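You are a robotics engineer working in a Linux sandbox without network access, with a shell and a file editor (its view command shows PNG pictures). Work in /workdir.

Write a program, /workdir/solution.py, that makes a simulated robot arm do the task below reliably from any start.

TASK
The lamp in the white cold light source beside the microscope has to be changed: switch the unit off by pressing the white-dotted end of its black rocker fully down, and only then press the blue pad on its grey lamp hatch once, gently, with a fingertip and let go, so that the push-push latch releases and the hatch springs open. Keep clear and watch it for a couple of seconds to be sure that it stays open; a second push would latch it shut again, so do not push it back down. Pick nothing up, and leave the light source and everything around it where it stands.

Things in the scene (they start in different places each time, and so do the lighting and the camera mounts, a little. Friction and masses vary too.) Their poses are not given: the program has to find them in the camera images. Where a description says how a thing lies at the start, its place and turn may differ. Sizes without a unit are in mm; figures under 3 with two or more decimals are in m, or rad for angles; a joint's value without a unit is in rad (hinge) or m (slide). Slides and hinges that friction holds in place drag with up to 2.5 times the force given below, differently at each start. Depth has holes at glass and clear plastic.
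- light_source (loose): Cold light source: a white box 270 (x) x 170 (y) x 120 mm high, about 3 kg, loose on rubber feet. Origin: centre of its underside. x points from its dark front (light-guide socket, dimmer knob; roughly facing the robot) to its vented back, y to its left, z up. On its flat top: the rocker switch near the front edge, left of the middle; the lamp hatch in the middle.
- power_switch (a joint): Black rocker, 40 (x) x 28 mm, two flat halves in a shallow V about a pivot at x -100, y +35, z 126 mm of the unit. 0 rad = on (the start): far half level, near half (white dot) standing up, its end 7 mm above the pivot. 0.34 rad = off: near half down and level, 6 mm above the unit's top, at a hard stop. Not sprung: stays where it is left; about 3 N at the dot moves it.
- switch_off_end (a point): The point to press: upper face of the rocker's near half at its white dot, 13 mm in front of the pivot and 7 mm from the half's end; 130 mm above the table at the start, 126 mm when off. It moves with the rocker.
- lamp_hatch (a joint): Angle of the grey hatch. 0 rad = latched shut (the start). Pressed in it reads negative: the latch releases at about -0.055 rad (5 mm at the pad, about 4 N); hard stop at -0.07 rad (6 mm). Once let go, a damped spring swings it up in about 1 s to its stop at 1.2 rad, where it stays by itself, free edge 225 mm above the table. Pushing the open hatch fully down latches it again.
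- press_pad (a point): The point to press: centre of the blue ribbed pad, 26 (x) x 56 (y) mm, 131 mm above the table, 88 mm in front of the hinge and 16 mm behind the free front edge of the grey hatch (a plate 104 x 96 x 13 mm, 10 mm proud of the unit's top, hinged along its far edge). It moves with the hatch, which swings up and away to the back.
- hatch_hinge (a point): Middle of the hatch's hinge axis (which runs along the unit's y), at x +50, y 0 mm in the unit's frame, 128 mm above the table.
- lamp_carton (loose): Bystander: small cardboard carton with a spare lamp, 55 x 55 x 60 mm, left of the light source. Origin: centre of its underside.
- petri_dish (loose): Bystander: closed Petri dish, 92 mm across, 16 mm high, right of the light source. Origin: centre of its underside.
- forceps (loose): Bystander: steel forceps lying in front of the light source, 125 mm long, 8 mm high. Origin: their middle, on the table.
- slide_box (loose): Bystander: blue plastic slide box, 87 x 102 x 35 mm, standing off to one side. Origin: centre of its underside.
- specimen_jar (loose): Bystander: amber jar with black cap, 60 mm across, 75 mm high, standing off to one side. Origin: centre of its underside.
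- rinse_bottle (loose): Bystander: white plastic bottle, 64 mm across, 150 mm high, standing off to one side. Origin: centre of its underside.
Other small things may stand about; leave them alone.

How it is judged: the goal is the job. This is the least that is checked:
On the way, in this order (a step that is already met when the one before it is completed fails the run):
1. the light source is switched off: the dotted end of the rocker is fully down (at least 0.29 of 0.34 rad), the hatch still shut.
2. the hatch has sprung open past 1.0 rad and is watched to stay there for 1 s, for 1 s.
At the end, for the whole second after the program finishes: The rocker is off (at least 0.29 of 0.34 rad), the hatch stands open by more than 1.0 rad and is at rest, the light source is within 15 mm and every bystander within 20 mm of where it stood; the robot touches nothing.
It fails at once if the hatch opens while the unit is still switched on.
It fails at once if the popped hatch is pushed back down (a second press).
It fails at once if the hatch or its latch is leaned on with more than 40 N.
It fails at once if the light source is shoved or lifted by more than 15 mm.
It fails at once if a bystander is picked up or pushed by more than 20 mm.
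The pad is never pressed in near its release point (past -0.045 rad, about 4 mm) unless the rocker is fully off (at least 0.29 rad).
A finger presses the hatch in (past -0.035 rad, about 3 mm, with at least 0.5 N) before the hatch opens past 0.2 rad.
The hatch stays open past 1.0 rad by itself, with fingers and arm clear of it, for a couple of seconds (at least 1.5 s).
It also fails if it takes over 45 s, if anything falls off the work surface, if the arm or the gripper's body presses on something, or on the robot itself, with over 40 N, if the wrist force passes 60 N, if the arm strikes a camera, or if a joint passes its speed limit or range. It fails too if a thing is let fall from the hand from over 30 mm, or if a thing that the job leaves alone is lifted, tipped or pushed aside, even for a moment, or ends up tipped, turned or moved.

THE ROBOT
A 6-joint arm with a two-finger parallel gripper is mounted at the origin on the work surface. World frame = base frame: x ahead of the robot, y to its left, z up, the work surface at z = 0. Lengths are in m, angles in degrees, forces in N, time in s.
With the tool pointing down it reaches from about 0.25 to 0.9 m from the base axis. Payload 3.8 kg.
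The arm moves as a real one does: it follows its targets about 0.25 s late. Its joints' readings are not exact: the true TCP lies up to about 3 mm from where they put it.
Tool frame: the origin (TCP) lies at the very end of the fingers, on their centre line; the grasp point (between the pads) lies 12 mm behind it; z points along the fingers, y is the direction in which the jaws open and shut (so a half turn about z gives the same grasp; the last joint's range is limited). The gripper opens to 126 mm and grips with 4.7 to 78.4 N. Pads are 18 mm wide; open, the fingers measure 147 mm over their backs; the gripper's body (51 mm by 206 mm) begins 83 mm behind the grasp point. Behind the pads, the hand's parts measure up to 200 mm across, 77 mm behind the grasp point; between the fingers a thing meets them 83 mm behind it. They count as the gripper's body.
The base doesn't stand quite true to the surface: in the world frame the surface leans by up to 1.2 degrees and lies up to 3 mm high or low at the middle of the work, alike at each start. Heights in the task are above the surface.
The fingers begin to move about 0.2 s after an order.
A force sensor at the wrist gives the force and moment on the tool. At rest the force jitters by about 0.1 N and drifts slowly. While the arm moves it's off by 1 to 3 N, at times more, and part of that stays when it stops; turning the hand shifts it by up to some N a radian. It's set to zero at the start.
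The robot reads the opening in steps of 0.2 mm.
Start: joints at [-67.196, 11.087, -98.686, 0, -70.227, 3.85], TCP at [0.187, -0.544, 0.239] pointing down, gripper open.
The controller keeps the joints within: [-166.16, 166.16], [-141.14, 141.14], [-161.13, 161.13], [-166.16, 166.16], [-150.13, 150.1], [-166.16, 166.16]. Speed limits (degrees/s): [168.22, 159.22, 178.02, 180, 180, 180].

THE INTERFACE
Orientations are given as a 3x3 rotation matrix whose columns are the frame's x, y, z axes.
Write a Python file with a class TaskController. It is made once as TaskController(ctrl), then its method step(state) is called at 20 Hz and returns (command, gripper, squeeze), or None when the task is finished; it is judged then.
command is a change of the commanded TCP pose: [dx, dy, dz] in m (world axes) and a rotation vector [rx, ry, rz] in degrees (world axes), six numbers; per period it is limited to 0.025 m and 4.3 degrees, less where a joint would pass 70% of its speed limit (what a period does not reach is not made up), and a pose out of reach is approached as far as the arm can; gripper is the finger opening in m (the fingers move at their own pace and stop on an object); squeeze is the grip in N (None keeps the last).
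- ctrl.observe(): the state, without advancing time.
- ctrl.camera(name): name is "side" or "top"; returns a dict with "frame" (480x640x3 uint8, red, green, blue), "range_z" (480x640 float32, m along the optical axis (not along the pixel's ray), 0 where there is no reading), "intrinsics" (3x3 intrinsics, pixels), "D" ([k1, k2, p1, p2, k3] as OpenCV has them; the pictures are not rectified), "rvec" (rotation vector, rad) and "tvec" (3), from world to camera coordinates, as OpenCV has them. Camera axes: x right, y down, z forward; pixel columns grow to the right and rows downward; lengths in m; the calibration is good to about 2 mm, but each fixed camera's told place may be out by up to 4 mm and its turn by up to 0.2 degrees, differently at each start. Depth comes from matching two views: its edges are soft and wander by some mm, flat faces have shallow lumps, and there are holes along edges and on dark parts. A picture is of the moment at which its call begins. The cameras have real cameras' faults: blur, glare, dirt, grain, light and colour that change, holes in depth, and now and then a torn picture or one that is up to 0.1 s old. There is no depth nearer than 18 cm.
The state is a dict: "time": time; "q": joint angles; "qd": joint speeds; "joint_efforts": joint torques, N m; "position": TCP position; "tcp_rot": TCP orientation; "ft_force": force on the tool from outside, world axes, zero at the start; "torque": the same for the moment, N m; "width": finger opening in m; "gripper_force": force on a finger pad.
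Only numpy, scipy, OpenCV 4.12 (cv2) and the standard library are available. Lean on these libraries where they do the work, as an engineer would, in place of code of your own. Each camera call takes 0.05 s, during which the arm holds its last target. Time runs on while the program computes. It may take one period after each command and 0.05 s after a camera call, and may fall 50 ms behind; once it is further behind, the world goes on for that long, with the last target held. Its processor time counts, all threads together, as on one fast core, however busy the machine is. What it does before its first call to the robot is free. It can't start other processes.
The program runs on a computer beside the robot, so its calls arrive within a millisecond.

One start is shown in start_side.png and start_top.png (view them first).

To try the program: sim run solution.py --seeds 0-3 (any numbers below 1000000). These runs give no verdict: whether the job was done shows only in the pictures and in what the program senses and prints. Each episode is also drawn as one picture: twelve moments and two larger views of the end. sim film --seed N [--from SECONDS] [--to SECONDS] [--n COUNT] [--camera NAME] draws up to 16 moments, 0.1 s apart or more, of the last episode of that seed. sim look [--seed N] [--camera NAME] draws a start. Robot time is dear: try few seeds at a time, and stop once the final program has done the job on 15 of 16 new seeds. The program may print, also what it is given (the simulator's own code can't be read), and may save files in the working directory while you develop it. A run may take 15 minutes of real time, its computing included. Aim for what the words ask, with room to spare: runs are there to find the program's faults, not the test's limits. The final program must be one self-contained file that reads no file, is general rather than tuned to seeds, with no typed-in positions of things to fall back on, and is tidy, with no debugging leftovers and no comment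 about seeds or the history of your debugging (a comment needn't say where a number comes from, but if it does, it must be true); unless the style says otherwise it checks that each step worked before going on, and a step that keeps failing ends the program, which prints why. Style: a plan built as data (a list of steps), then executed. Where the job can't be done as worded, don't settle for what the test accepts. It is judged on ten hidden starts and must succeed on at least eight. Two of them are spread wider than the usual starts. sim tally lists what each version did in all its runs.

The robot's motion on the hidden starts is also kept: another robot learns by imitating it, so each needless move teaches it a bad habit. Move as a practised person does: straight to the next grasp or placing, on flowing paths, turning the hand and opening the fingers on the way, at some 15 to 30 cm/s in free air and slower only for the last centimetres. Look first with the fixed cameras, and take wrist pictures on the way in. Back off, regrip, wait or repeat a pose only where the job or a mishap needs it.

View /workdir/start_side.png

View /workdir/start_top.png

```bash
cd /workdir; ls -la; sim --help; sim run --help; sim look --help; sim film --help; nproc; python3 -c "import cv2,scipy,numpy;print(cv2.__version__,scipy.__version__,numpy.__version__)"
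```

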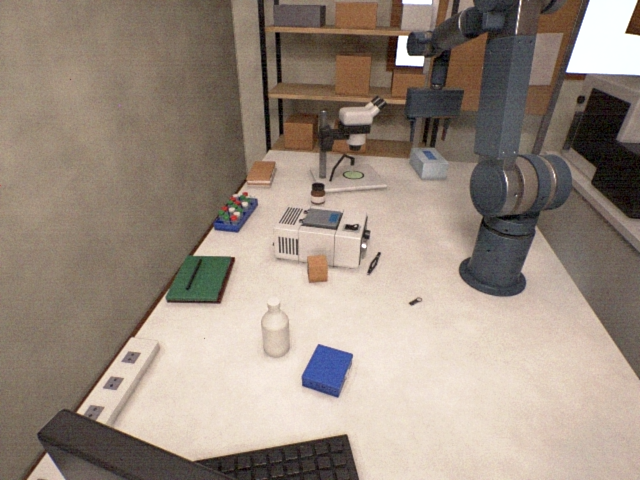

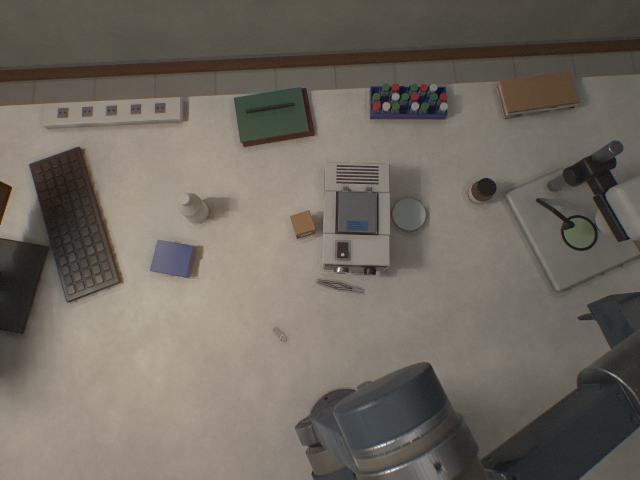

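```text
total 876
drwxr-xr-x  3 agent agent   4096 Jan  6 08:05 .
drwxr-xr-x 23 root  root    4096 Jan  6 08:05 ..
drwxr-xr-x  2 agent agent   4096 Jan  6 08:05 pics
-rw-r--r--  1 agent agent 486682 Jan  1  1970 start_side.png
-rw-r--r--  1 agent agent 396699 Jan  1  1970 start_top.png
usage: sim [-h] {run,look,film,tally} ...

positional arguments:
  {run,look,film,tally}

options:
  -h, --help            show this help message and exit
usage: sim run [-h] [--seeds SEEDS] [--film] program

positional arguments:
  program

options:
  -h, --help     show this help message and exit
  --seeds SEEDS
  --film
usage: sim look [-h] [--seed SEED] [--camera CAMERA]

options:
  -h, --help       show this help message and exit
  --seed SEED
  --camera CAMERA
usage: sim film [-h] [--seed SEED] [--from START] [--to STOP] [--n N]
                [--camera CAMERA]

options:
  -h, --help       show this help message and exit
  --seed SEED
  --from START
  --to STOP
  --n N
  --camera CAMERA
4
4.12.0 1.16.1 2.3.5
```

```bash
cd /workdir; mkdir -p data; cat > probe.py <<'E'
import numpy as np, pickle, os, time
class TaskController:
    def __init__(s, ctrl): s.c=ctrl
    def step(s, st):
        d={'state':st,'top':[s.c.camera('top') for _ in range(4)],'side':[s.c.camera('side') for _ in range(3)]}
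        k=int(abs(d['top'][0]['tvec'][0])*1e7)
        n='data/cap_%d.pkl'%k
        pickle.dump(d,open(n,'wb')); print(n)
        print(st)
        for c in ('top','side'): print({k:v for k,v in d[c][0].items() if k not in('frame','range_z')})
        return None
E
sim run probe.py --seeds 0-3; ls -la data pics; sim tally
```

```text
seed 0: ran (1.65 s)
  peaks (forces smoothed over 0.04 s; joint_speed as a share of its limit): {'wrist_N': 0.08, 'joint_speed': 0.0}
  printed:
    data/cap_539896.pkl
    {'time': 0.0, 'q': array([-6.71976181e+01,  1.11277485e+01, -9.87398875e+01,  4.58123342e-03,
           -7.02272400e+01,  3.84792637e+00]), 'qd': array([ 0.03716884, -0.03185672,  0.55165983, -0.02918792, -0.05526348,
           -0.00772534]), 'joint_efforts': array([ 2.33690145e-01, -3.49529549e+01,  3.42966246e+01, -8.64387460e-01,
           -3.31812460e-02,  2.33119489e-03]), 'position': array([ 0.1865546 , -0.54332734,  0.23764489]), 'tcp_rot': array([[ 3.24790343e-01, -9.45785867e-01, -5.72385985e-04],
           [-9.45784588e-01, -3.24790846e-01,  1.55564362e-03],
           [-1.65721148e-03,  3.60958168e-05, -9.99998626e-01]]), 'ft_force': array([0., 0., 0.]), 'torque': array([-7.35073595e-05, -1.03427203e-03,  6.25641908e-04]), 'gripper_force': 0.0, 'width': 0.12614}
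    {'intrinsics': array([[489.59,   0.  , 316.41],
           [  0.  , 489.59, 217.19],
           [  0.  ,   0.  ,   1.  ]]), 'D': array([0., 0., 0., 0., 0.]), 'rvec': array([ 2.09438425, -2.1401876 ,  0.23389932]), 'tvec': array([0.0539897 , 0.5298169 , 1.25333624])}
    {'intrinsics': array([[391.97,   0.  , 324.31],
           [  0.  , 391.51, 243.04],
           [  0.  ,   0.  ,   1.  ]]), 'D': array([-5.293e-02,  5.821e-02,  7.000e-05,  2.400e-04, -1.911e-02]), 'rvec': array([ 0.18916805, -2.70232756,  1.49281169]), 'tvec': array([0.52315347, 0.10603323, 1.18420403])}
seed 1: ran (1.65 s)
  peaks (forces smoothed over 0.04 s; joint_speed as a share of its limit): {'wrist_N': 0.08, 'joint_speed': 0.0}
  printed:
    data/cap_757649.pkl
    {'time': 0.0, 'q': array([-6.71965253e+01,  1.11287499e+01, -9.87414114e+01,  3.49352431e-03,
           -7.02269313e+01,  3.85081674e+00]), 'qd': array([-0.01205439,  0.00284223,  0.5621583 , -0.00252558,  0.0817094 ,
            0.05438307]), 'joint_efforts': array([ 2.34961311e-01, -3.49606416e+01,  3.42995258e+01, -8.63516928e-01,
           -2.67036656e-02,  5.44520461e-03]), 'position': array([ 0.18655422, -0.54331425,  0.23762295]), 'tcp_rot': array([[ 3.24766719e-01, -9.45793959e-01, -6.03879002e-04],
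           [-9.45792634e-01, -3.24767275e-01,  1.58437377e-03],
           [-1.69461128e-03,  5.65924426e-05, -9.99998563e-01]]), 'ft_force': array([0., 0., 0.]), 'torque': array([0.0119878 , 0.00799141, 0.00451714]), 'gripper_force': 0.0, 'width': 0.12614}
    {'intrinsics': array([[489.59,   0.  , 316.41],
           [  0.  , 489.59, 217.19],
           [  0.  ,   0.  ,   1.  ]]), 'D': array([0., 0., 0., 0., 0.]), 'rvec': array([ 2.07084111, -2.15153839,  0.23618661]), 'tvec': array([0.07576491, 0.52721043, 1.27480135])}
    {'intrinsics': array([[391.97,   0.  , 324.31],
           [  0.  , 391.51, 243.04],
           [  0.  ,   0.  ,   1.  ]]), 'D': array([-5.293e-02,  5.821e-02,  7.000e-05,  2.400e-04, -1.911e-02]), 'rvec': array([ 0.12725851, -2.69787492,  1.47039965]), 'tvec': array([0.52466193, 0.07591977, 1.2065695 ])}
seed 2: ran (1.65 s)
  peaks (forces smoothed over 0.04 s; joint_speed as a share of its limit): {'wrist_N': 0.08, 'joint_speed': 0.0}
  printed:
    data/cap_931861.pkl
    {'time': 0.0, 'q': array([-6.71950545e+01,  1.11287873e+01, -9.87407086e+01,  4.47933187e-03,
           -7.02281202e+01,  3.85169342e+00]), 'qd': array([-0.02093089, -0.0415995 ,  0.66820718,  0.02611912,  0.04721902,
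           -0.06006497]), 'joint_efforts': array([ 2.33711203e-01, -3.49658087e+01,  3.42963955e+01, -8.64504318e-01,
           -3.26493498e-02, -4.23605358e-03]), 'position': array([ 0.18657291, -0.54330621,  0.23762766]), 'tcp_rot': array([[ 3.24771016e-01, -9.45792491e-01, -5.92534739e-04],
           [-9.45791140e-01, -3.24771554e-01,  1.59905587e-03],
           [-1.70481346e-03,  4.10871057e-05, -9.99998546e-01]]), 'ft_force': array([0., 0., 0.]), 'torque': array([-0.00018403,  0.00174157,  0.0013133 ]), 'gripper_force': 0.0, 'width': 0.12614}
    {'intrinsics': array([[489.59,   0.  , 316.41],
           [  0.  , 489.59, 217.19],
           [  0.  ,   0.  ,   1.  ]]), 'D': array([0., 0., 0., 0., 0.]), 'rvec': array([ 2.01905088, -2.21799493,  0.25172722]), 'tvec': array([0.09318615, 0.52777059, 1.27949836])}
    {'intrinsics': array([[391.97,   0.  , 324.31],
           [  0.  , 391.51, 243.04],
           [  0.  ,   0.  ,   1.  ]]), 'D': array([-5.293e-02,  5.821e-02,  7.000e-05,  2.400e-04, -1.911e-02]), 'rvec': array([ 0.18994523, -2.70254228,  1.4658012 ]), 'tvec': array([0.5356991 , 0.10526787, 1.21361697])}
seed 3: ran (1.65 s)
  peaks (forces smoothed over 0.04 s; joint_speed as a share of its limit): {'wrist_N': 0.08, 'joint_speed': 0.0}
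  printed:
    data/cap_579602.pkl
    {'time': 0.0, 'q': array([-6.71961143e+01,  1.11285907e+01, -9.87418000e+01,  4.35514899e-03,
           -7.02254606e+01,  3.85024096e+00]), 'qd': array([-0.03265329,  0.02585932,  0.63073202,  0.0402884 , -0.00997342,
           -0.04334921]), 'joint_efforts': array([ 2.28805018e-01, -3.49744900e+01,  3.42950749e+01, -8.57927884e-01,
           -2.98831993e-02, -8.54179495e-04]), 'position': array([ 0.18656471, -0.5433159 ,  0.23762048]), 'tcp_rot': array([[ 3.24778208e-01, -9.45790028e-01, -5.82448542e-04],
           [-9.45788726e-01, -3.24778728e-01,  1.56988206e-03],
           [-1.67394569e-03,  4.10097835e-05, -9.99998598e-01]]), 'ft_force': array([0., 0., 0.]), 'torque': array([-0.00943733,  0.00147815,  0.00719431]), 'gripper_force': 0.0, 'width': 0.12614}
    {'intrinsics': array([[489.59,   0.  , 316.41],
           [  0.  , 489.59, 217.19],
           [  0.  ,   0.  ,   1.  ]]), 'D': array([0., 0., 0., 0., 0.]), 'rvec': array([ 2.15230495, -2.10220671,  0.19956526]), 'tvec': array([0.05796021, 0.51399358, 1.29043558])}
    {'intrinsics': array([[391.97,   0.  , 324.31],
           [  0.  , 391.51, 243.04],
           [  0.  ,   0.  ,   1.  ]]), 'D': array([-5.293e-02,  5.821e-02,  7.000e-05,  2.400e-04, -1.911e-02]), 'rvec': array([ 0.17700373, -2.67854852,  1.52419692]), 'tvec': array([0.50736429, 0.11906925, 1.20139803])}
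4 run
data:
total 58824
drwxr-xr-x 2 agent agent     4096 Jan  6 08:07 .
drwxr-xr-x 4 agent agent     4096 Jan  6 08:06 ..
-rw-r--r-- 1 agent agent 15056430 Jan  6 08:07 cap_539896.pkl
-rw-r--r-- 1 agent agent 15056430 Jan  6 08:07 cap_579602.pkl
-rw-r--r-- 1 agent agent 15056430 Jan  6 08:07 cap_757649.pkl
-rw-r--r-- 1 agent agent 15056430 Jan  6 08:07 cap_931861.pkl

pics:
total 8
drwxr-xr-x 2 agent agent 4096 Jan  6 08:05 .
drwxr-xr-x 4 agent agent 4096 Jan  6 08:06 ..
version 1, probe.py: 4 runs, on seeds 0-3; peak wrist force 0 N, highest fall 0 mm, largest shift of a thing to be left alone 0 mm
The program as it stands hasn't run.
```

```bash
cd /workdir; cat > v1.py <<'E'
import pickle,glob,numpy as np,cv2
def cloud(c):
    K=c['intrinsics'];R=cv2.Rodrigues(c['rvec'])[0];t=c['tvec']
    u,v=np.meshgrid(np.arange(640.),np.arange(480.))
    n=cv2.undistortPoints(np.stack([u,v],-1).reshape(-1,1,2),K,c['D']).reshape(480,640,2)
    z=c['range_z'];P=np.dstack([n*z[...,None],z]);return (P-t)@R
rows=[];full=[]
for f in sorted(glob.glob('data/cap*.pkl')):
    d=pickle.load(open(f,'rb'));c=d['top'][0];P=cloud(c)
    print(f,-cv2.Rodrigues(c['rvec'])[0].T@c['tvec'], -cv2.Rodrigues(d['side'][0]['rvec'])[0].T@d['side'][0]['tvec'])
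    m=(P[...,2]>.1)&(P[...,2]<.14)&(c['range_z']>0)&(abs(P[...,1])<.35)&(P[...,0]>.3)&(P[...,0]<.8)
    v,u=np.median(np.argwhere(m),0).astype(int)
    s=np.s_[v-70:v+70,u-60:u+60]
    h=cv2.applyColorMap(np.clip((P[...,2]-.1)/.045*255,0,255).astype(np.uint8),cv2.COLORMAP_JET);h[c['range_z']==0]=0
    rows.append(np.vstack([cv2.resize(x[s],None,fx=4,fy=4,interpolation=cv2.INTER_CUBIC if i==0 else cv2.INTER_NEAREST) for i,x in enumerate((c['frame'][...,::-1],h))]))
    full.append(c['frame'][...,::-1])
cv2.imwrite('a.png',np.hstack(rows));cv2.imwrite('b.png',np.vstack([np.hstack(full[:2]),np.hstack(full[2:])]))
E
python3 v1.py
```

View /workdir/a.png

View /workdir/b.png

```text
data/cap_539896.pkl [0.26120764 0.06152137 1.33508736] [0.40737485 1.00684655 0.71244475]
data/cap_579602.pkl [0.26909514 0.07265645 1.36201381] [0.38696621 1.02877894 0.71191593]
data/cap_757649.pkl [0.24615962 0.07161378 1.35760323] [0.40687605 1.02155483 0.72644445]
data/cap_931861.pkl [0.25583369 0.08956169 1.36046658] [0.40258147 1.02451423 0.74780997]
```

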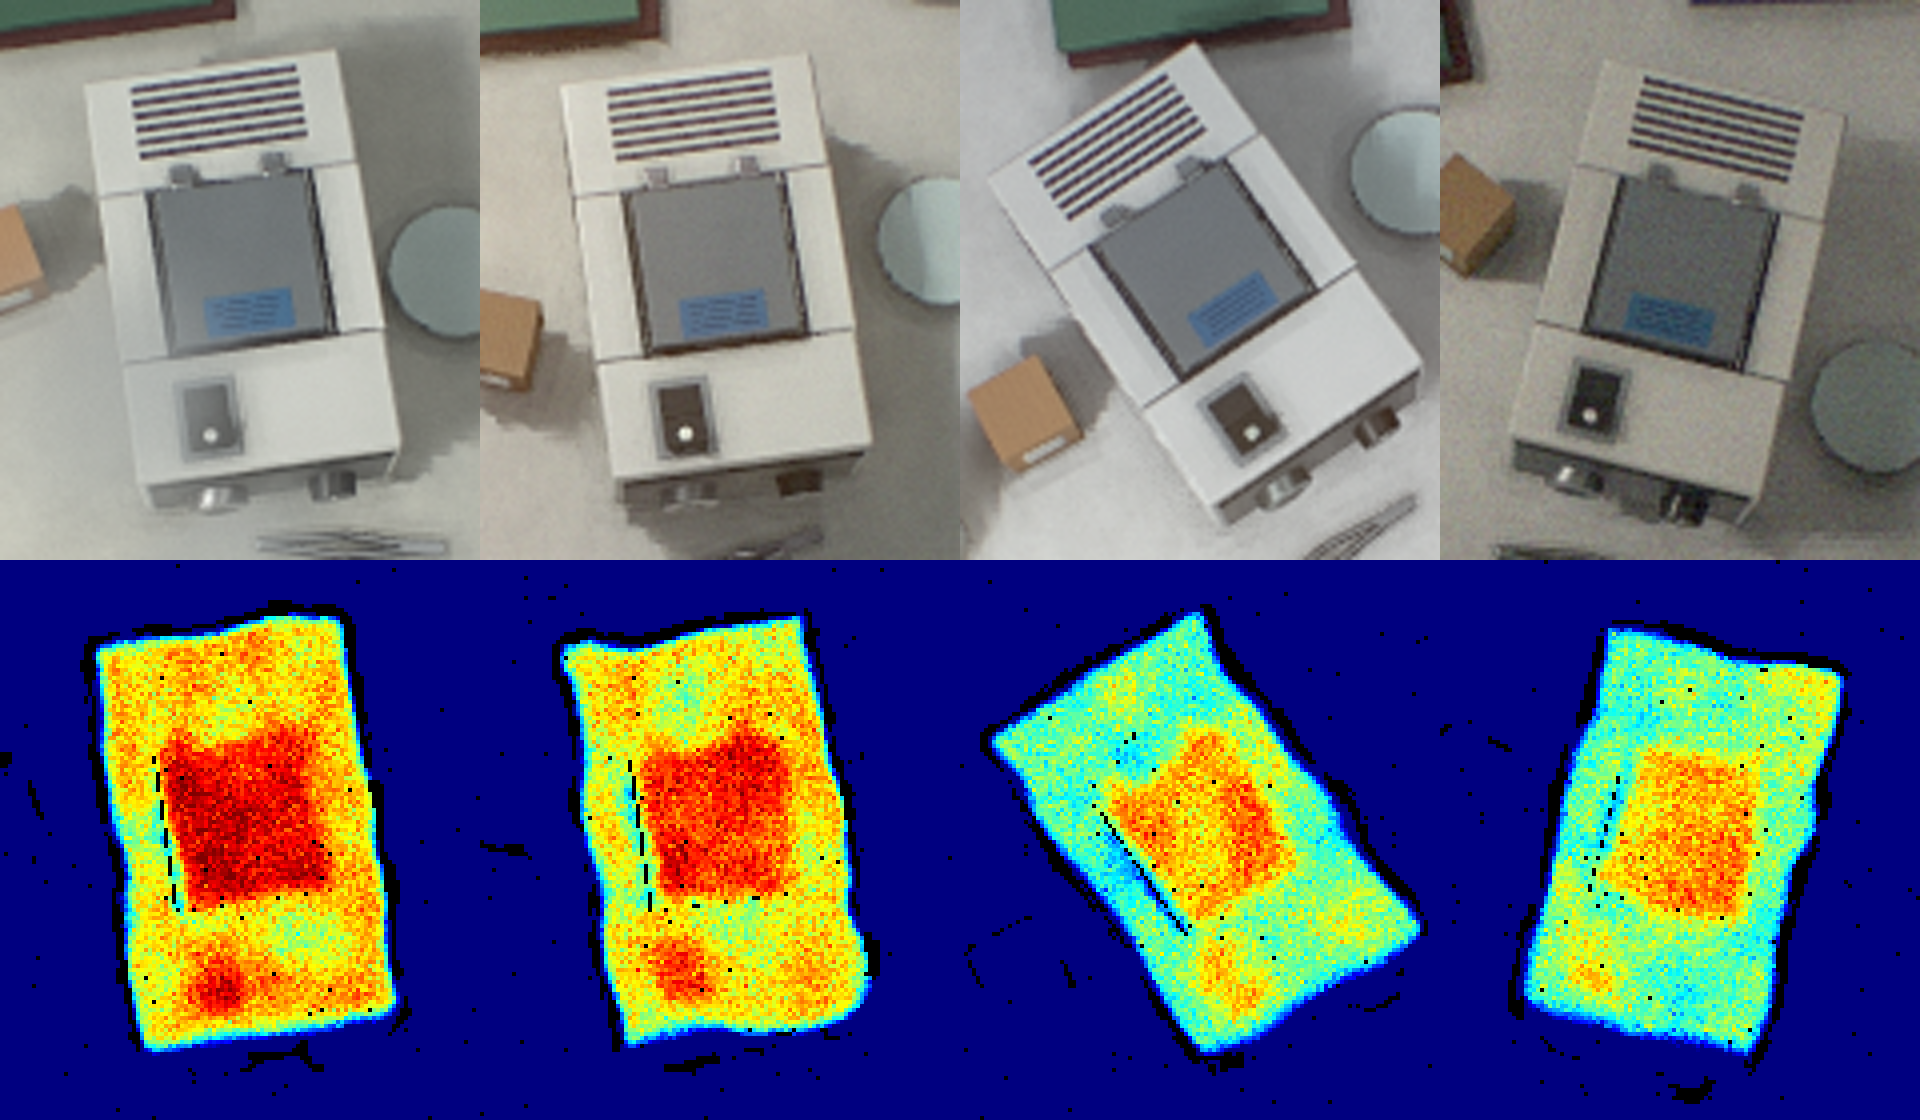

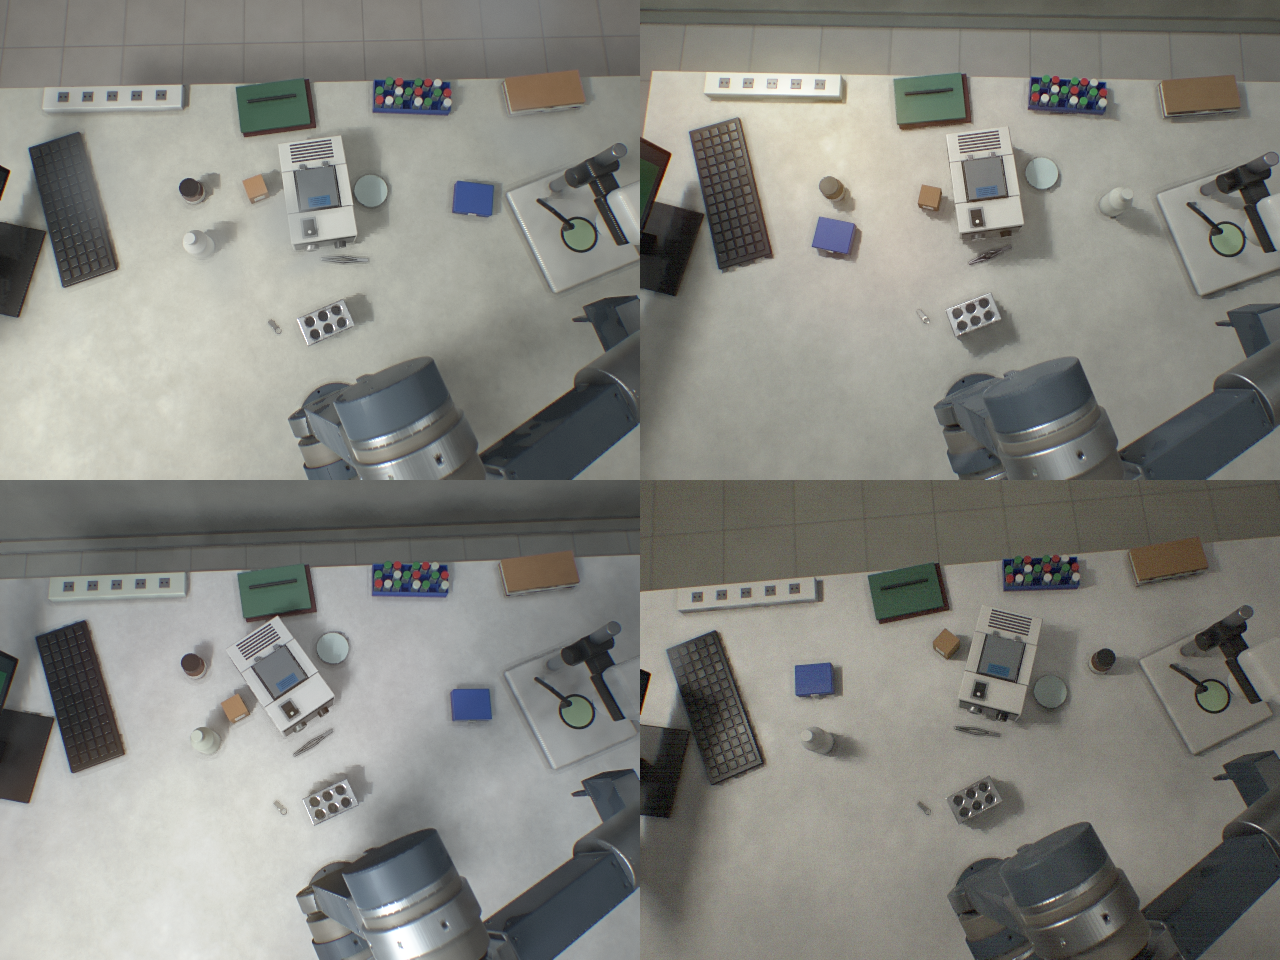

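```bash
cd /workdir; cat > v2.py <<'E'
import pickle,glob,numpy as np,cv2
exec(open('v1.py').read().split('rows=')[0])
rows=[]
for f in sorted(glob.glob('data/cap*.pkl')):
    d=pickle.load(open(f,'rb'))
    for n in('top','side'):
        c=d[n][0];P=cloud(c)
        m=(abs(P[...,2])<.025)&(c['range_z']>0)&(abs(P[...,1])<.45)&(P[...,0]>.2)&(P[...,0]<.8)
        Q=P[m]
        for it in range(5):
            A=np.c_[Q[:,0]-.5,Q[:,1],np.ones(len(Q))];w=np.linalg.lstsq(A,Q[:,2],rcond=None)[0];r=Q[:,2]-A@w;Q=Q[abs(r)<2.5*r.std()]
        H=P[...,2]-(w[0]*(P[...,0]-.5)+w[1]*P[...,1]+w[2])
        m=(H>.11)&(H<.14)&(c['range_z']>0)&(abs(P[...,1])<.2)&(P[...,0]>.3)&(P[...,0]<.8)
        print(f,n,w.round(4),r.std().round(4),np.median(H[m]).round(4))
    v,u=np.median(np.argwhere(m),0).astype(int)
    s=np.s_[v-35:v+45,u-60:u+60]
    h=cv2.applyColorMap(np.clip((P[...,2]-.1)/.045*255,0,255).astype(np.uint8),cv2.COLORMAP_JET);h[c['range_z']==0]=0
    p=cv2.projectPoints(d['state']['position'][None],c['rvec'],c['tvec'],c['intrinsics'],c['D'])[0].ravel().astype(int)
    s2=np.s_[p[1]-60:p[1]+20,p[0]-60:p[0]+60]
    im=np.mean([x['frame'] for x in d['side']],0).astype(np.uint8)[...,::-1]
    rows.append(np.vstack([cv2.resize(x,None,fx=4,fy=4,interpolation=cv2.INTER_CUBIC) for x in (im[s],h[s],im[s2])]))
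cv2.imwrite('a.png',np.hstack(rows))
E
python3 v2.py
```

View /workdir/a.png

```text
data/cap_539896.pkl top [ 0.0026 -0.0102  0.0114] 0.0034 0.1199
data/cap_539896.pkl side [-0.0015 -0.0117  0.0009] 0.0021 0.1201
data/cap_579602.pkl top [ 0.0026 -0.014   0.0091] 0.0035 0.1204
data/cap_579602.pkl side [ 0.0006 -0.0154  0.0053] 0.0024 0.1211
data/cap_757649.pkl top [-0.0014 -0.0088  0.0035] 0.0036 0.1219
data/cap_757649.pkl side [-0.0011 -0.0131 -0.0002] 0.0023 0.1225
data/cap_931861.pkl top [ 0.004  -0.0126  0.0003] 0.0035 0.1215
data/cap_931861.pkl side [ 0.0044 -0.0107 -0.001 ] 0.0025 0.1222
```

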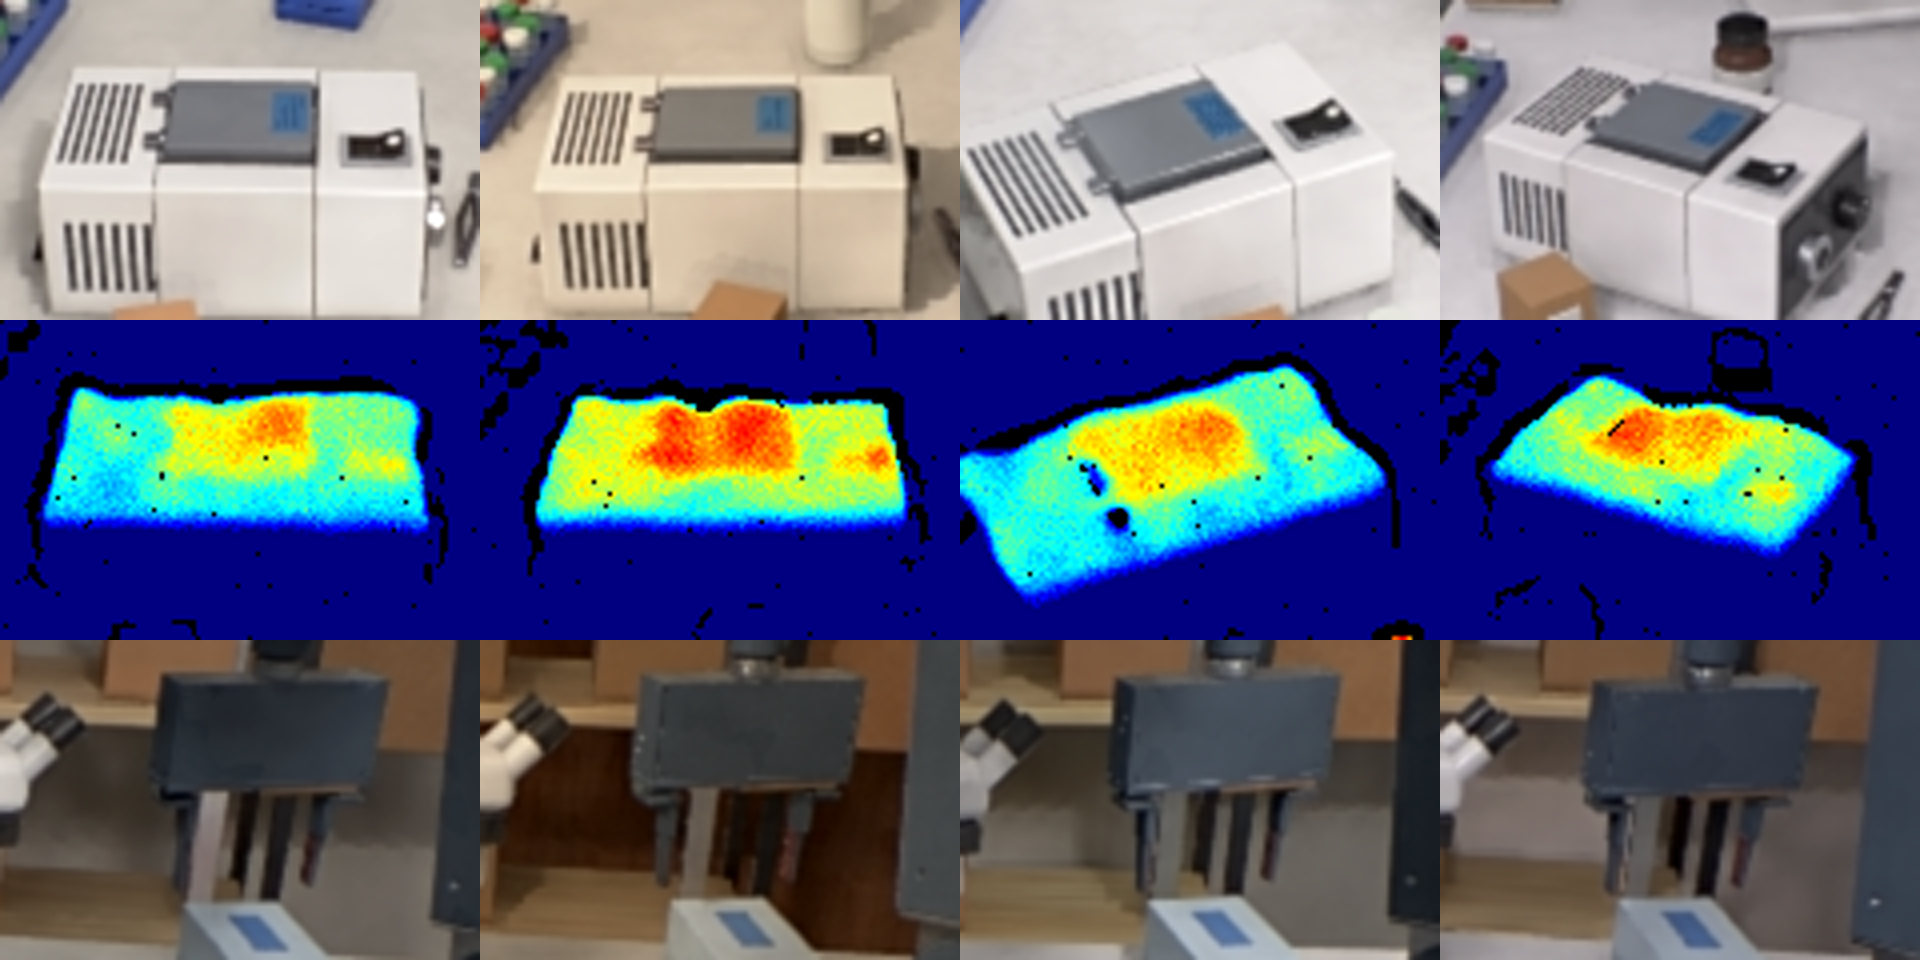

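```bash
cd /workdir; cat > head.py <<'E'
"""Switch the cold light source off, then pop its lamp hatch open.

The rocker's dot and the hatch's pad are triangulated from the two fixed cameras. Both are
pressed with the shut fingertips, guided by the wrist force. The job is a list of steps
(make_plan) that TaskController runs in order; a step that cannot be done ends the program.
"""
from dataclasses import dataclass

import cv2
import numpy as np
from scipy.interpolate import BSpline
from scipy.spatial.transform import Rotation

DT = 0.05
UP = np.array([0.0, 0.0, 1.0])

# The light source, in its own frame (m, rad).
UNIT_LENGTH, UNIT_WIDTH, UNIT_HEIGHT = 0.270, 0.170, 0.120
DOT = np.array([-0.1123, 0.035, 0.130])
PAD = np.array([-0.038, 0.0, 0.131])
HINGE = np.array([0.050, 0.0, 0.128])
ROCKER_OFF_HEIGHT = 0.126
HATCH_OPEN_ANGLE = 1.0


class StepFailed(Exception):
    """A step could not be done; the message says why."""


# ---------------------------------------------------------------------------- seeing

@dataclass
class Frame:
    """An upright frame in the world."""
    origin: np.ndarray
    yaw: float

    @property
    def axes(self):
        return Rotation.from_rotvec(self.yaw * UP).as_matrix()

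    def to_world(self, points):
        return np.asarray(points) @ self.axes.T + self.origin

    def to_local(self, points):
        return (points - self.origin) @ self.axes


class View:
    """What one camera sees: the median of a few pictures, which drops grain and tears."""

    def __init__(self, ctrl, name, count):
        shots = [ctrl.camera(name) for _ in range(count)]
        self.frames = [shot["frame"] for shot in shots]
        self.depth = np.median([shot["range_z"][::2, ::2] for shot in shots], axis=0)
        self.K, self.D, self.rvec, self.tvec = (
            np.asarray(shots[0][key], float) for key in ("intrinsics", "D", "rvec", "tvec"))
        self.R = cv2.Rodrigues(self.rvec)[0]
        self.centre = -self.R.T @ self.tvec

    def cloud(self):
        """World points of the depth readings."""
        rows, cols = np.nonzero(self.depth > 0)
        pixels = 2.0 * np.column_stack([cols, rows])
        rays = cv2.undistortPoints(pixels[:, None], self.K, self.D)[:, 0]
        z = self.depth[rows, cols]
        return (np.column_stack([rays * z[:, None], z]) - self.tvec) @ self.R

    def colours(self, grid):
        """The colours seen at a grid of world points."""
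        pixels = cv2.projectPoints(grid.reshape(-1, 3), self.rvec, self.tvec, self.K, self.D)[0]
        pixels = pixels.reshape(*grid.shape[:2], 2).astype(np.float32)
        return np.median([cv2.remap(frame, pixels, None, cv2.INTER_CUBIC)
                          for frame in self.frames], axis=0).astype(np.float32)


def fit_table(cloud):
    """Coefficients (a, b, c) of the work surface z = a x + b y + c."""
    x, y, z = cloud.T
    points = cloud[(x > 0.2) & (x < 0.85) & (abs(y) < 0.5) & (abs(z) < 0.03)]
    if len(points) < 500:
        raise StepFailed("the work surface is not in view")
    for _ in range(4):
        terms = np.column_stack([points[:, :2], np.ones(len(points))])
        plane = np.linalg.lstsq(terms, points[:, 2], rcond=None)[0]
        error = points[:, 2] - terms @ plane
        points = points[abs(error) <= 2.5 * error.std()]
    return plane


def table_height(plane, points):
    return points[..., :2] @ plane[:2] + plane[2]


def find_box(cloud, plane):
    """Rough frame of the box whose top has the unit's height and size, x away from the robot."""
    cell, corner, cells = 0.007, np.array([0.1, -0.7]), (130, 200)
    height = cloud[:, 2] - table_height(plane, cloud)
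    top = cloud[abs(height - UNIT_HEIGHT - 0.002) < 0.02]
    limits = [(low, low + n * cell) for low, n in zip(corner, cells)]
    mask = (np.histogram2d(top[:, 0], top[:, 1], cells, limits)[0] > 0).astype(np.uint8)
    mask = cv2.morphologyEx(mask, cv2.MORPH_CLOSE, np.ones((2, 2), np.uint8))
    mask = cv2.morphologyEx(mask, cv2.MORPH_OPEN, np.ones((5, 5), np.uint8))
    boxes = []
    for contour in cv2.findContours(mask, cv2.RETR_EXTERNAL, cv2.CHAIN_APPROX_SIMPLE)[0]:
        corners = cv2.boxPoints(cv2.minAreaRect(contour))[:, ::-1] * cell + corner
        short, long = sorted(np.diff(corners[:3], axis=0), key=np.linalg.norm)
        misfit = np.hypot(np.linalg.norm(long) - UNIT_LENGTH, np.linalg.norm(short) - UNIT_WIDTH)
        boxes.append((misfit, corners.mean(axis=0) - cell / 2, long))
    boxes = [box for box in boxes if box[0] < 0.05]
    if not boxes:
        raise StepFailed("no box of the light source's size is in view")
    _, middle, long = min(boxes, key=lambda box: box[0])
    long = long if long @ middle > 0 else -long
    return Frame(np.append(middle, table_height(plane, middle)), np.arctan2(long[1], long[0]))


def mm_grid(half):
    return np.mgrid[-half:half + 1, -half:half + 1]


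def dot_pattern():
    """Brightness about the dot: white on the black rocker, in a grey bezel on the white top."""
    x, y = mm_grid(34)
    pattern = np.ones(x.shape, np.float32)
    pattern[(abs(x - 12) <= 25) & (abs(y) <= 19)] = 0.6
    pattern[(abs(x - 12) <= 20) & (abs(y) <= 14)] = 0.1
    pattern[np.hypot(x, y) <= 4.5] = 1.2
    return cv2.GaussianBlur(pattern, None, 2.0)[18:, 11:-11], (16, 23)


def pad_pattern():
    """Blueness about the pad's centre."""
    x, y = mm_grid(38)
    pattern = ((abs(x) <= 13) & (abs(y) <= 28)).astype(np.float32)
    return cv2.GaussianBlur(pattern, None, 2.0)[16:-16], (22, 38)


def brightness(rgb):
    return rgb.mean(axis=2)


def blueness(rgb):
    return rgb[..., 2] - rgb[..., 0]


FEATURES = ((DOT, brightness, *dot_pattern()), (PAD, blueness, *pad_pattern()))


def sight_feature(view, unit, place, channel, pattern, anchor):
    """A world point on the line of sight to a feature near its expected place, or None."""
    half = 65
    x, y = mm_grid(half)
    grid = unit.to_world(place + 1e-3 * np.dstack([x, y, np.zeros_like(x)]))
    match = cv2.matchTemplate(channel(view.colours(grid)), pattern, cv2.TM_CCOEFF_NORMED)
    _, score, _, (col, row) = cv2.minMaxLoc(match)
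    print("   match", round(score, 2), row + anchor[0] - half, col + anchor[1] - half) #DBG
    return grid[row + anchor[0], col + anchor[1]] if score > 0.6 else None


def triangulate(sightings, height):
    """Least-squares point nearest to the (camera centre, point seen) lines and to a height."""
    rows, values = [UP[None]], [[height]]
    for centre, point in sightings:
        ray = (point - centre) / np.linalg.norm(point - centre)
        across = np.eye(3) - np.outer(ray, ray)
        rows.append(across)
        values.append(across @ point)
    return np.linalg.lstsq(np.vstack(rows), np.concatenate(values), rcond=None)[0]


def refine_unit(views, rough):
    """The unit's frame from its dot and pad, or None unless some camera shows both."""
    pairs = []
    for view in views:
        dot, pad = (sight_feature(view, rough, *feature) for feature in FEATURES)
        if dot is None or pad is None:
            continue
        if np.linalg.norm(pad - dot - rough.axes @ (PAD - DOT)) < 0.015:
            pairs.append((view.centre, dot, pad))
    if not pairs:
        return None
    dot = triangulate([(centre, seen) for centre, seen, _ in pairs], rough.origin[2] + DOT[2])
    pad = triangulate([(centre, seen) for centre, _, seen in pairs], rough.origin[2] + PAD[2])
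    print("   pairs", [(a.round(4), b.round(4)) for _, a, b in pairs], dot.round(4), pad.round(4), np.linalg.norm(pad-dot).round(4)) #DBG
    seen, model = pad - dot, PAD - DOT
    yaw = np.arctan2(seen[1], seen[0]) - np.arctan2(model[1], model[0])
    return Frame(dot - Frame(np.zeros(3), yaw).to_world(DOT), yaw)


def locate_unit(ctrl):
    """The light source's frame, and the scene's points as the top camera has them."""
    top, side = views = [View(ctrl, name, 3) for name in ("top", "side")]
    cloud = top.cloud()
    plane = fit_table(cloud)
    box = find_box(cloud, plane)
    box.origin[2] = table_height(fit_table(side.cloud()), box.origin)
    for turn in (0.0, np.pi):
        unit = refine_unit(views, Frame(box.origin, box.yaw + turn))
        if unit is not None:
            return unit, cloud
    raise StepFailed("the rocker's dot and the blue pad were not found on the box")

E
cat > t1.py <<'E'
import pickle,glob,time
from head import *
class C:
    def __init__(s,d): s.d={k:list(d[k]) for k in('top','side')}
    def camera(s,n): return s.d[n].pop(0)
for f in sorted(glob.glob('data/cap*.pkl')):
    d=pickle.load(open(f,'rb'));t=time.process_time()
    u,cl=locate_unit(C(d));print(f,u.origin.round(4),np.degrees(u.yaw).round(1),time.process_time()-t)
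    b=find_box(cl,fit_table(cl));print('  box',b.origin.round(4),np.degrees(b.yaw))
E
OMP_NUM_THREADS=1 OPENBLAS_NUM_THREADS=1 python3 t1.py
```

```text
   match 0.89 3 -1
   match 0.97 6 1
   match 0.74 -1 12
   match 0.96 1 4
   pairs [(array([0.4775, 0.0612, 0.1302]), array([0.5579, 0.0365, 0.1312])), (array([0.4722, 0.0737, 0.1302]), array([0.5526, 0.0389, 0.1312]))] [0.4754 0.0629 0.1276] [0.5553 0.0367 0.1309] 0.0842
data/cap_539896.pkl [ 0.5911  0.042  -0.0024] 7.0 0.07345317000000001
  box [0.5898 0.0388 0.0112] 6.009017921625627
   match 0.91 -2 -5
   match 0.95 2 -2
   match 0.76 -1 12
   match 0.94 2 3
   pairs [(array([0.4851, 0.0177, 0.1355]), array([ 0.5664, -0.0054,  0.1365])), (array([0.4842, 0.0348, 0.1355]), array([ 5.659e-01, -4.000e-04,  1.365e-01]))] [0.4856 0.0198 0.1319] [ 0.5666 -0.0049  0.1355] 0.0848
data/cap_579602.pkl [0.6018 0.0014 0.0019] 8.3 0.05668471999999991
  box [6.02e-01 6.00e-04 9.20e-03] 6.340199899736202
   match 0.96 2 2
   match 0.96 2 2
   match 0.82 3 0
   match 0.95 1 -7
   pairs [(array([0.4757, 0.1207, 0.1278]), array([0.5571, 0.1318, 0.1288])), (array([0.4776, 0.1196, 0.1278]), array([0.5612, 0.1238, 0.1288]))] [0.4766 0.1205 0.128 ] [0.5585 0.1307 0.1305] 0.0825
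data/cap_757649.pkl [ 0.5903  0.1509 -0.002 ] 32.3 0.05200163000000002
  box [0.5884 0.1498 0.0022] 33.023885091915844
   match 0.94 1 3
   match 0.97 3 3
   match 0.77 -4 17
   match 0.94 1 7
   pairs [(array([ 0.5216, -0.0105,  0.1305]), array([ 0.5817, -0.0691,  0.1315])), (array([0.5216, 0.0044, 0.1305]), array([ 0.5811, -0.0646,  0.1315]))] [ 0.5226 -0.0086  0.1273] [ 0.5818 -0.0686  0.1306] 0.0844
data/cap_931861.pkl [ 0.6159 -0.0802 -0.0027] -20.1 0.05113906999999995
  box [ 0.6136 -0.0837  0.0017] -19.653832784870442
```

```bash
cd /workdir; cat > t2.py <<'E'
exec(open('t1.py').read().split('for f in')[0])
out=[]
for f in sorted(glob.glob('data/cap*.pkl')):
    d=pickle.load(open(f,'rb'))
    u,cl=locate_unit(C(d));col=[]
    for n in('top','side'):
        v=View(C(d),n,3);x,y=mm_grid(50)
        im=v.colours(u.to_world(DOT+1e-3*np.dstack([x,y,0*x])))
        g=brightness(im);dog=cv2.GaussianBlur(g,None,2)-cv2.GaussianBlur(g,None,5)
        a=cv2.resize(np.hstack([im[...,::-1],np.dstack([128+dog*3]*3)]).clip(0,255).astype(np.uint8),None,fx=2.4,fy=2.4)
        cv2.drawMarker(a,(121,121),(0,0,255),0,8);col.append(a)
    out.append(np.vstack(col))
cv2.imwrite('a.png',np.hstack(out))
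E
python3 t2.py >/dev/null
```

View /workdir/a.png

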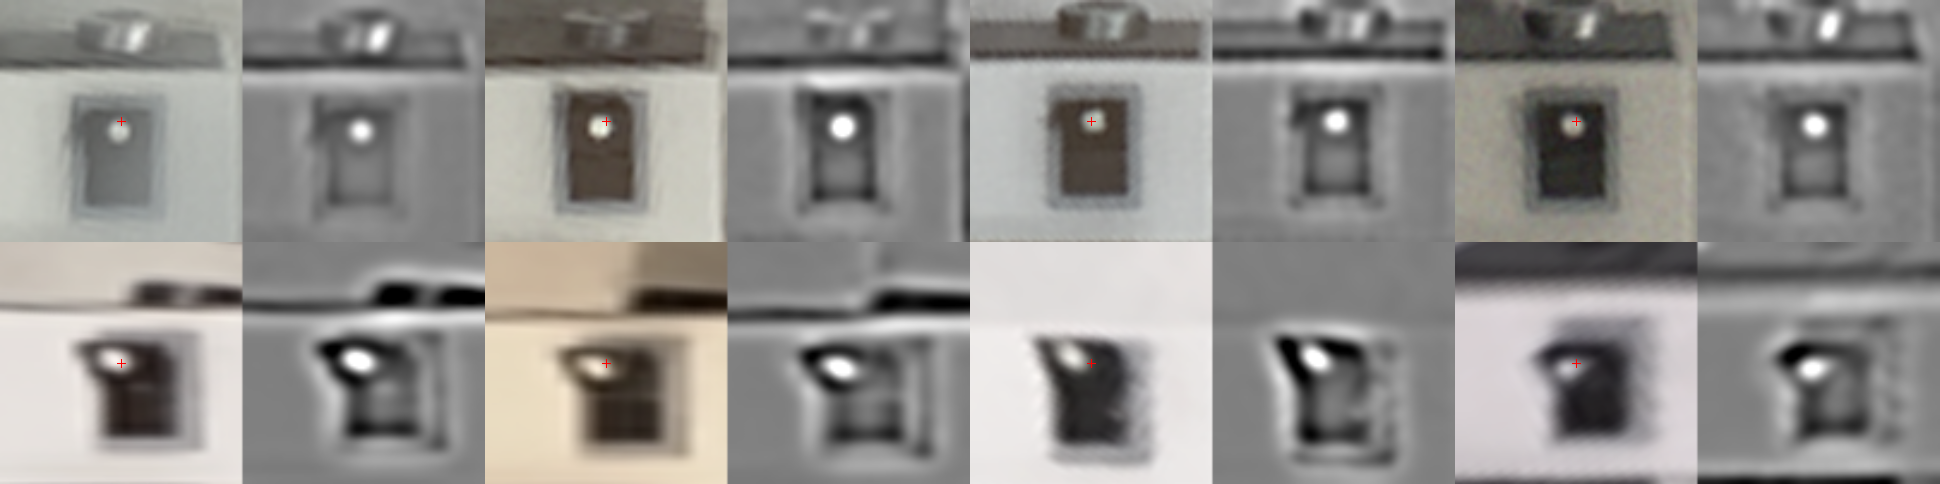

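```bash
cd /workdir; python3 - <<'E'
s=open('head.py').read()
a=s.index('def mm_grid'); b=s.index('def triangulate')
s=s[:a]+'''def patch_about(view, unit, place):
    """A level grid of 1 mm about a place on the unit: its world points and their colours."""
    x, y = np.mgrid[-65:66, -65:66]
    grid = unit.to_world(place + 1e-3 * np.dstack([x, y, np.zeros_like(x)]))
    return grid, view.colours(grid)


def match_pattern(image, pattern):
    """Row and column of the pattern's centre where it fits best, or None if it fits nowhere."""
    pattern = cv2.GaussianBlur(pattern.astype(np.float32), None, 2.0)
    _, score, _, (col, row) = cv2.minMaxLoc(
        cv2.matchTemplate(image, pattern, cv2.TM_CCOEFF_NORMED))
    print("   match", round(score, 2)) #DBG
    if score < 0.6:
        return None
    return row + pattern.shape[0] // 2, col + pattern.shape[1] // 2


def sight_dot(view, unit):
    """A world point on the line of sight to the white dot on the black rocker, or None."""
    grid, rgb = patch_about(view, unit, DOT)
    grey = rgb.mean(axis=2)
    x, y = np.mgrid[-28:29, -23:24]
    rocker = np.select([np.hypot(x + 12, y) <= 4.5,
                        (abs(x) <= 20) & (abs(y) <= 14),
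                        (abs(x) <= 25) & (abs(y) <= 19)], [1.0, 0.1, 0.6], 1.0)
    middle = match_pattern(grey, rocker)
    if middle is None:
        return None
    blob = cv2.GaussianBlur(grey, None, 2.0) - cv2.GaussianBlur(grey, None, 5.0)
    near_half = np.s_[middle[0] - 18:middle[0] - 5, middle[1] - 16:middle[1] + 17]
    col, row = cv2.minMaxLoc(blob[near_half])[3]
    return grid[near_half][row, col]


def sight_pad(view, unit):
    """A world point on the line of sight to the blue pad's centre, or None."""
    grid, rgb = patch_about(view, unit, PAD)
    x, y = np.mgrid[-22:23, -38:39]
    middle = match_pattern(rgb[..., 2] - rgb[..., 0], (abs(x) <= 13) & (abs(y) <= 28))
    return None if middle is None else grid[middle]


'''+s[b:]
s=s.replace("(sight_feature(view, rough, *feature) for feature in FEATURES)","sight_dot(view, rough), sight_pad(view, rough)")
open('head.py','w').write(s)
E
python3 t1.py
cat > exp_tail.py <<'E'
import pickle
class TaskController:
    def __init__(s, ctrl):
        s.ctrl=ctrl; s.g=s.run(); s.log=[]; s.pics={}; s.tag=''
    def step(s, st):
        s.st=st
        c=next(s.g,None)
        if c is None:
            pickle.dump((s.log,s.pics,s.unit.origin,s.unit.yaw),open('data/log_%d.pkl'%int(s.unit.origin[0]*1e3),'wb')); return None
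        s.log.append((s.tag,st,s.p.copy()))
        return c,0.0,20.0
    def go(s,p,R=None):
        R=s.R if R is None else R
        c=np.r_[p-s.p,np.degrees((R*s.R.inv()).as_rotvec())]; s.p=p; s.R=R; return c
    def path(s,pts,v,vend,R=None):
        pts=np.vstack([s.p,pts]);k=min(3,len(pts)-1)
        t=np.r_[[0]*k,np.linspace(0,1,len(pts)-k+1),[1]*k]
        P=BSpline(t,pts,k)(np.linspace(0,1,200));L=np.r_[0,np.cumsum(np.linalg.norm(np.diff(P,axis=0),axis=1))]
        R0=s.R;rv=((R or R0)*R0.inv()).as_rotvec();d=0;sp=0
        while d<L[-1]:
            sp=min(v,sp+.6*DT,np.sqrt(vend**2+2*.4*(L[-1]-d)));d=min(L[-1],d+sp*DT)
            f=min(1,d/L[-1]/.85);f=f*f*(3-2*f)
            yield s.go(np.array([np.interp(d,L,P[:,i]) for i in range(3)]),Rotation.from_rotvec(rv*f)*R0)
    def press(s,F):
        for i in range(12): yield s.go(s.p-UP*.006*DT)
        f0=s.st['ft_force'][2]
        for i in range(130):
            if s.st['ft_force'][2]-f0>F: break
            yield s.go(s.p-UP*.006*DT)
        for i in range(10): yield s.go(s.p)
        s.pics[s.tag]=[s.ctrl.camera(n) for n in('top','side')]
    def run(s):
        s.unit,cl=locate_unit(s.ctrl);u=s.unit
        st=s.ctrl.observe();s.p=st['position'].copy();s.R=Rotation.from_matrix(st['tcp_rot'])
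        R=Rotation.from_matrix(u.axes@np.diag([1,-1,-1]))
        a=u.to_world([-.117,.035,.148])
        s.tag='go'
        hi=np.r_[a[:2],s.p[2]]
        yield from s.path([(s.p+hi)/2,hi,a+UP*.03,a],.28,.01,R)
        s.tag='rock';yield from s.press(9)
        b=u.to_world(PAD+UP*.012)
        s.tag='hop';yield from s.path([s.p+UP*.045,b+UP*.025,b],.2,.01)
        s.tag='pad';yield from s.press(7)
        s.tag='out';yield from s.path([s.p+UP*.03,u.to_world([-.10,0,.19]),u.to_world([-.14,0,.21])],.25,.01)
        for i in range(30): yield s.go(s.p)
        s.pics['end']=[s.ctrl.camera(n) for n in('top','side')]
E
cat head.py exp_tail.py > exp.py; sim run exp.py --seeds 0; ls data pics
```

```text
   match 0.9
   match 0.97
   match 0.8
   match 0.96
   pairs [(array([0.4794, 0.0624, 0.1302]), array([0.5579, 0.0365, 0.1312])), (array([0.4741, 0.0649, 0.1302]), array([0.5526, 0.0389, 0.1312]))] [0.4768 0.0627 0.1299] [0.5553 0.0367 0.1309] 0.0827
data/cap_539896.pkl [ 5.925e-01  4.140e-02 -1.000e-04] 6.9 0.06324089
  box [0.5898 0.0388 0.0112] 6.009017921625627
   match 0.91
   match 0.95
   match 0.81
   match 0.94
   pairs [(array([0.4881, 0.0181, 0.1355]), array([ 0.5664, -0.0054,  0.1365])), (array([0.4875, 0.023 , 0.1355]), array([ 5.659e-01, -4.000e-04,  1.365e-01]))] [0.4881 0.0187 0.1345] [ 0.5666 -0.0049  0.1355] 0.082
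data/cap_579602.pkl [0.6043 0.0007 0.0045] 8.6 0.05348021999999997
  box [6.02e-01 6.00e-04 9.20e-03] 6.340199899736202
   match 0.97
   match 0.96
   match 0.83
   match 0.95
   pairs [(array([0.476 , 0.1221, 0.1278]), array([0.5571, 0.1318, 0.1288])), (array([0.4792, 0.1134, 0.1278]), array([0.5612, 0.1238, 0.1288]))] [0.4772 0.1207 0.1296] [0.5585 0.1307 0.1305] 0.0818
data/cap_757649.pkl [ 5.909e-01  1.509e-01 -4.000e-04] 32.2 0.05000114
  box [0.5884 0.1498 0.0022] 33.023885091915844
   match 0.95
   match 0.97
   match 0.83
   match 0.94
   pairs [(array([ 0.5229, -0.0099,  0.1305]), array([ 0.5817, -0.0691,  0.1315])), (array([ 0.5229, -0.0067,  0.1305]), array([ 0.5811, -0.0646,  0.1315]))] [ 0.5231 -0.0095  0.1298] [ 0.5818 -0.0686  0.1306] 0.0833
data/cap_931861.pkl [ 6.166e-01 -8.080e-02 -2.000e-04] -20.0 0.04788426000000001
  box [ 0.6136 -0.0837  0.0017] -19.653832784870442
seed 0: ran (15.7 s)
  peaks (forces smoothed over 0.04 s; joint_speed as a share of its limit): {'wrist_N': 27.12, 'joint_speed': 0.24}
  printed:
       match 0.9
       match 0.97
       match 0.8
       match 0.96
       pairs [(array([0.4794, 0.0624, 0.1302]), array([0.5579, 0.0365, 0.1312])), (array([0.4741, 0.0649, 0.1302]), array([0.5526, 0.0389, 0.1312]))] [0.4768 0.0627 0.1298] [0.5553 0.0367 0.1309] 0.0827
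seed 0 drawn, picture: /workdir/pics/film_5_0.png
1 run
data:
cap_539896.pkl
cap_579602.pkl
cap_757649.pkl
cap_931861.pkl
log_592.pkl

pics:
film_5_0.png
```

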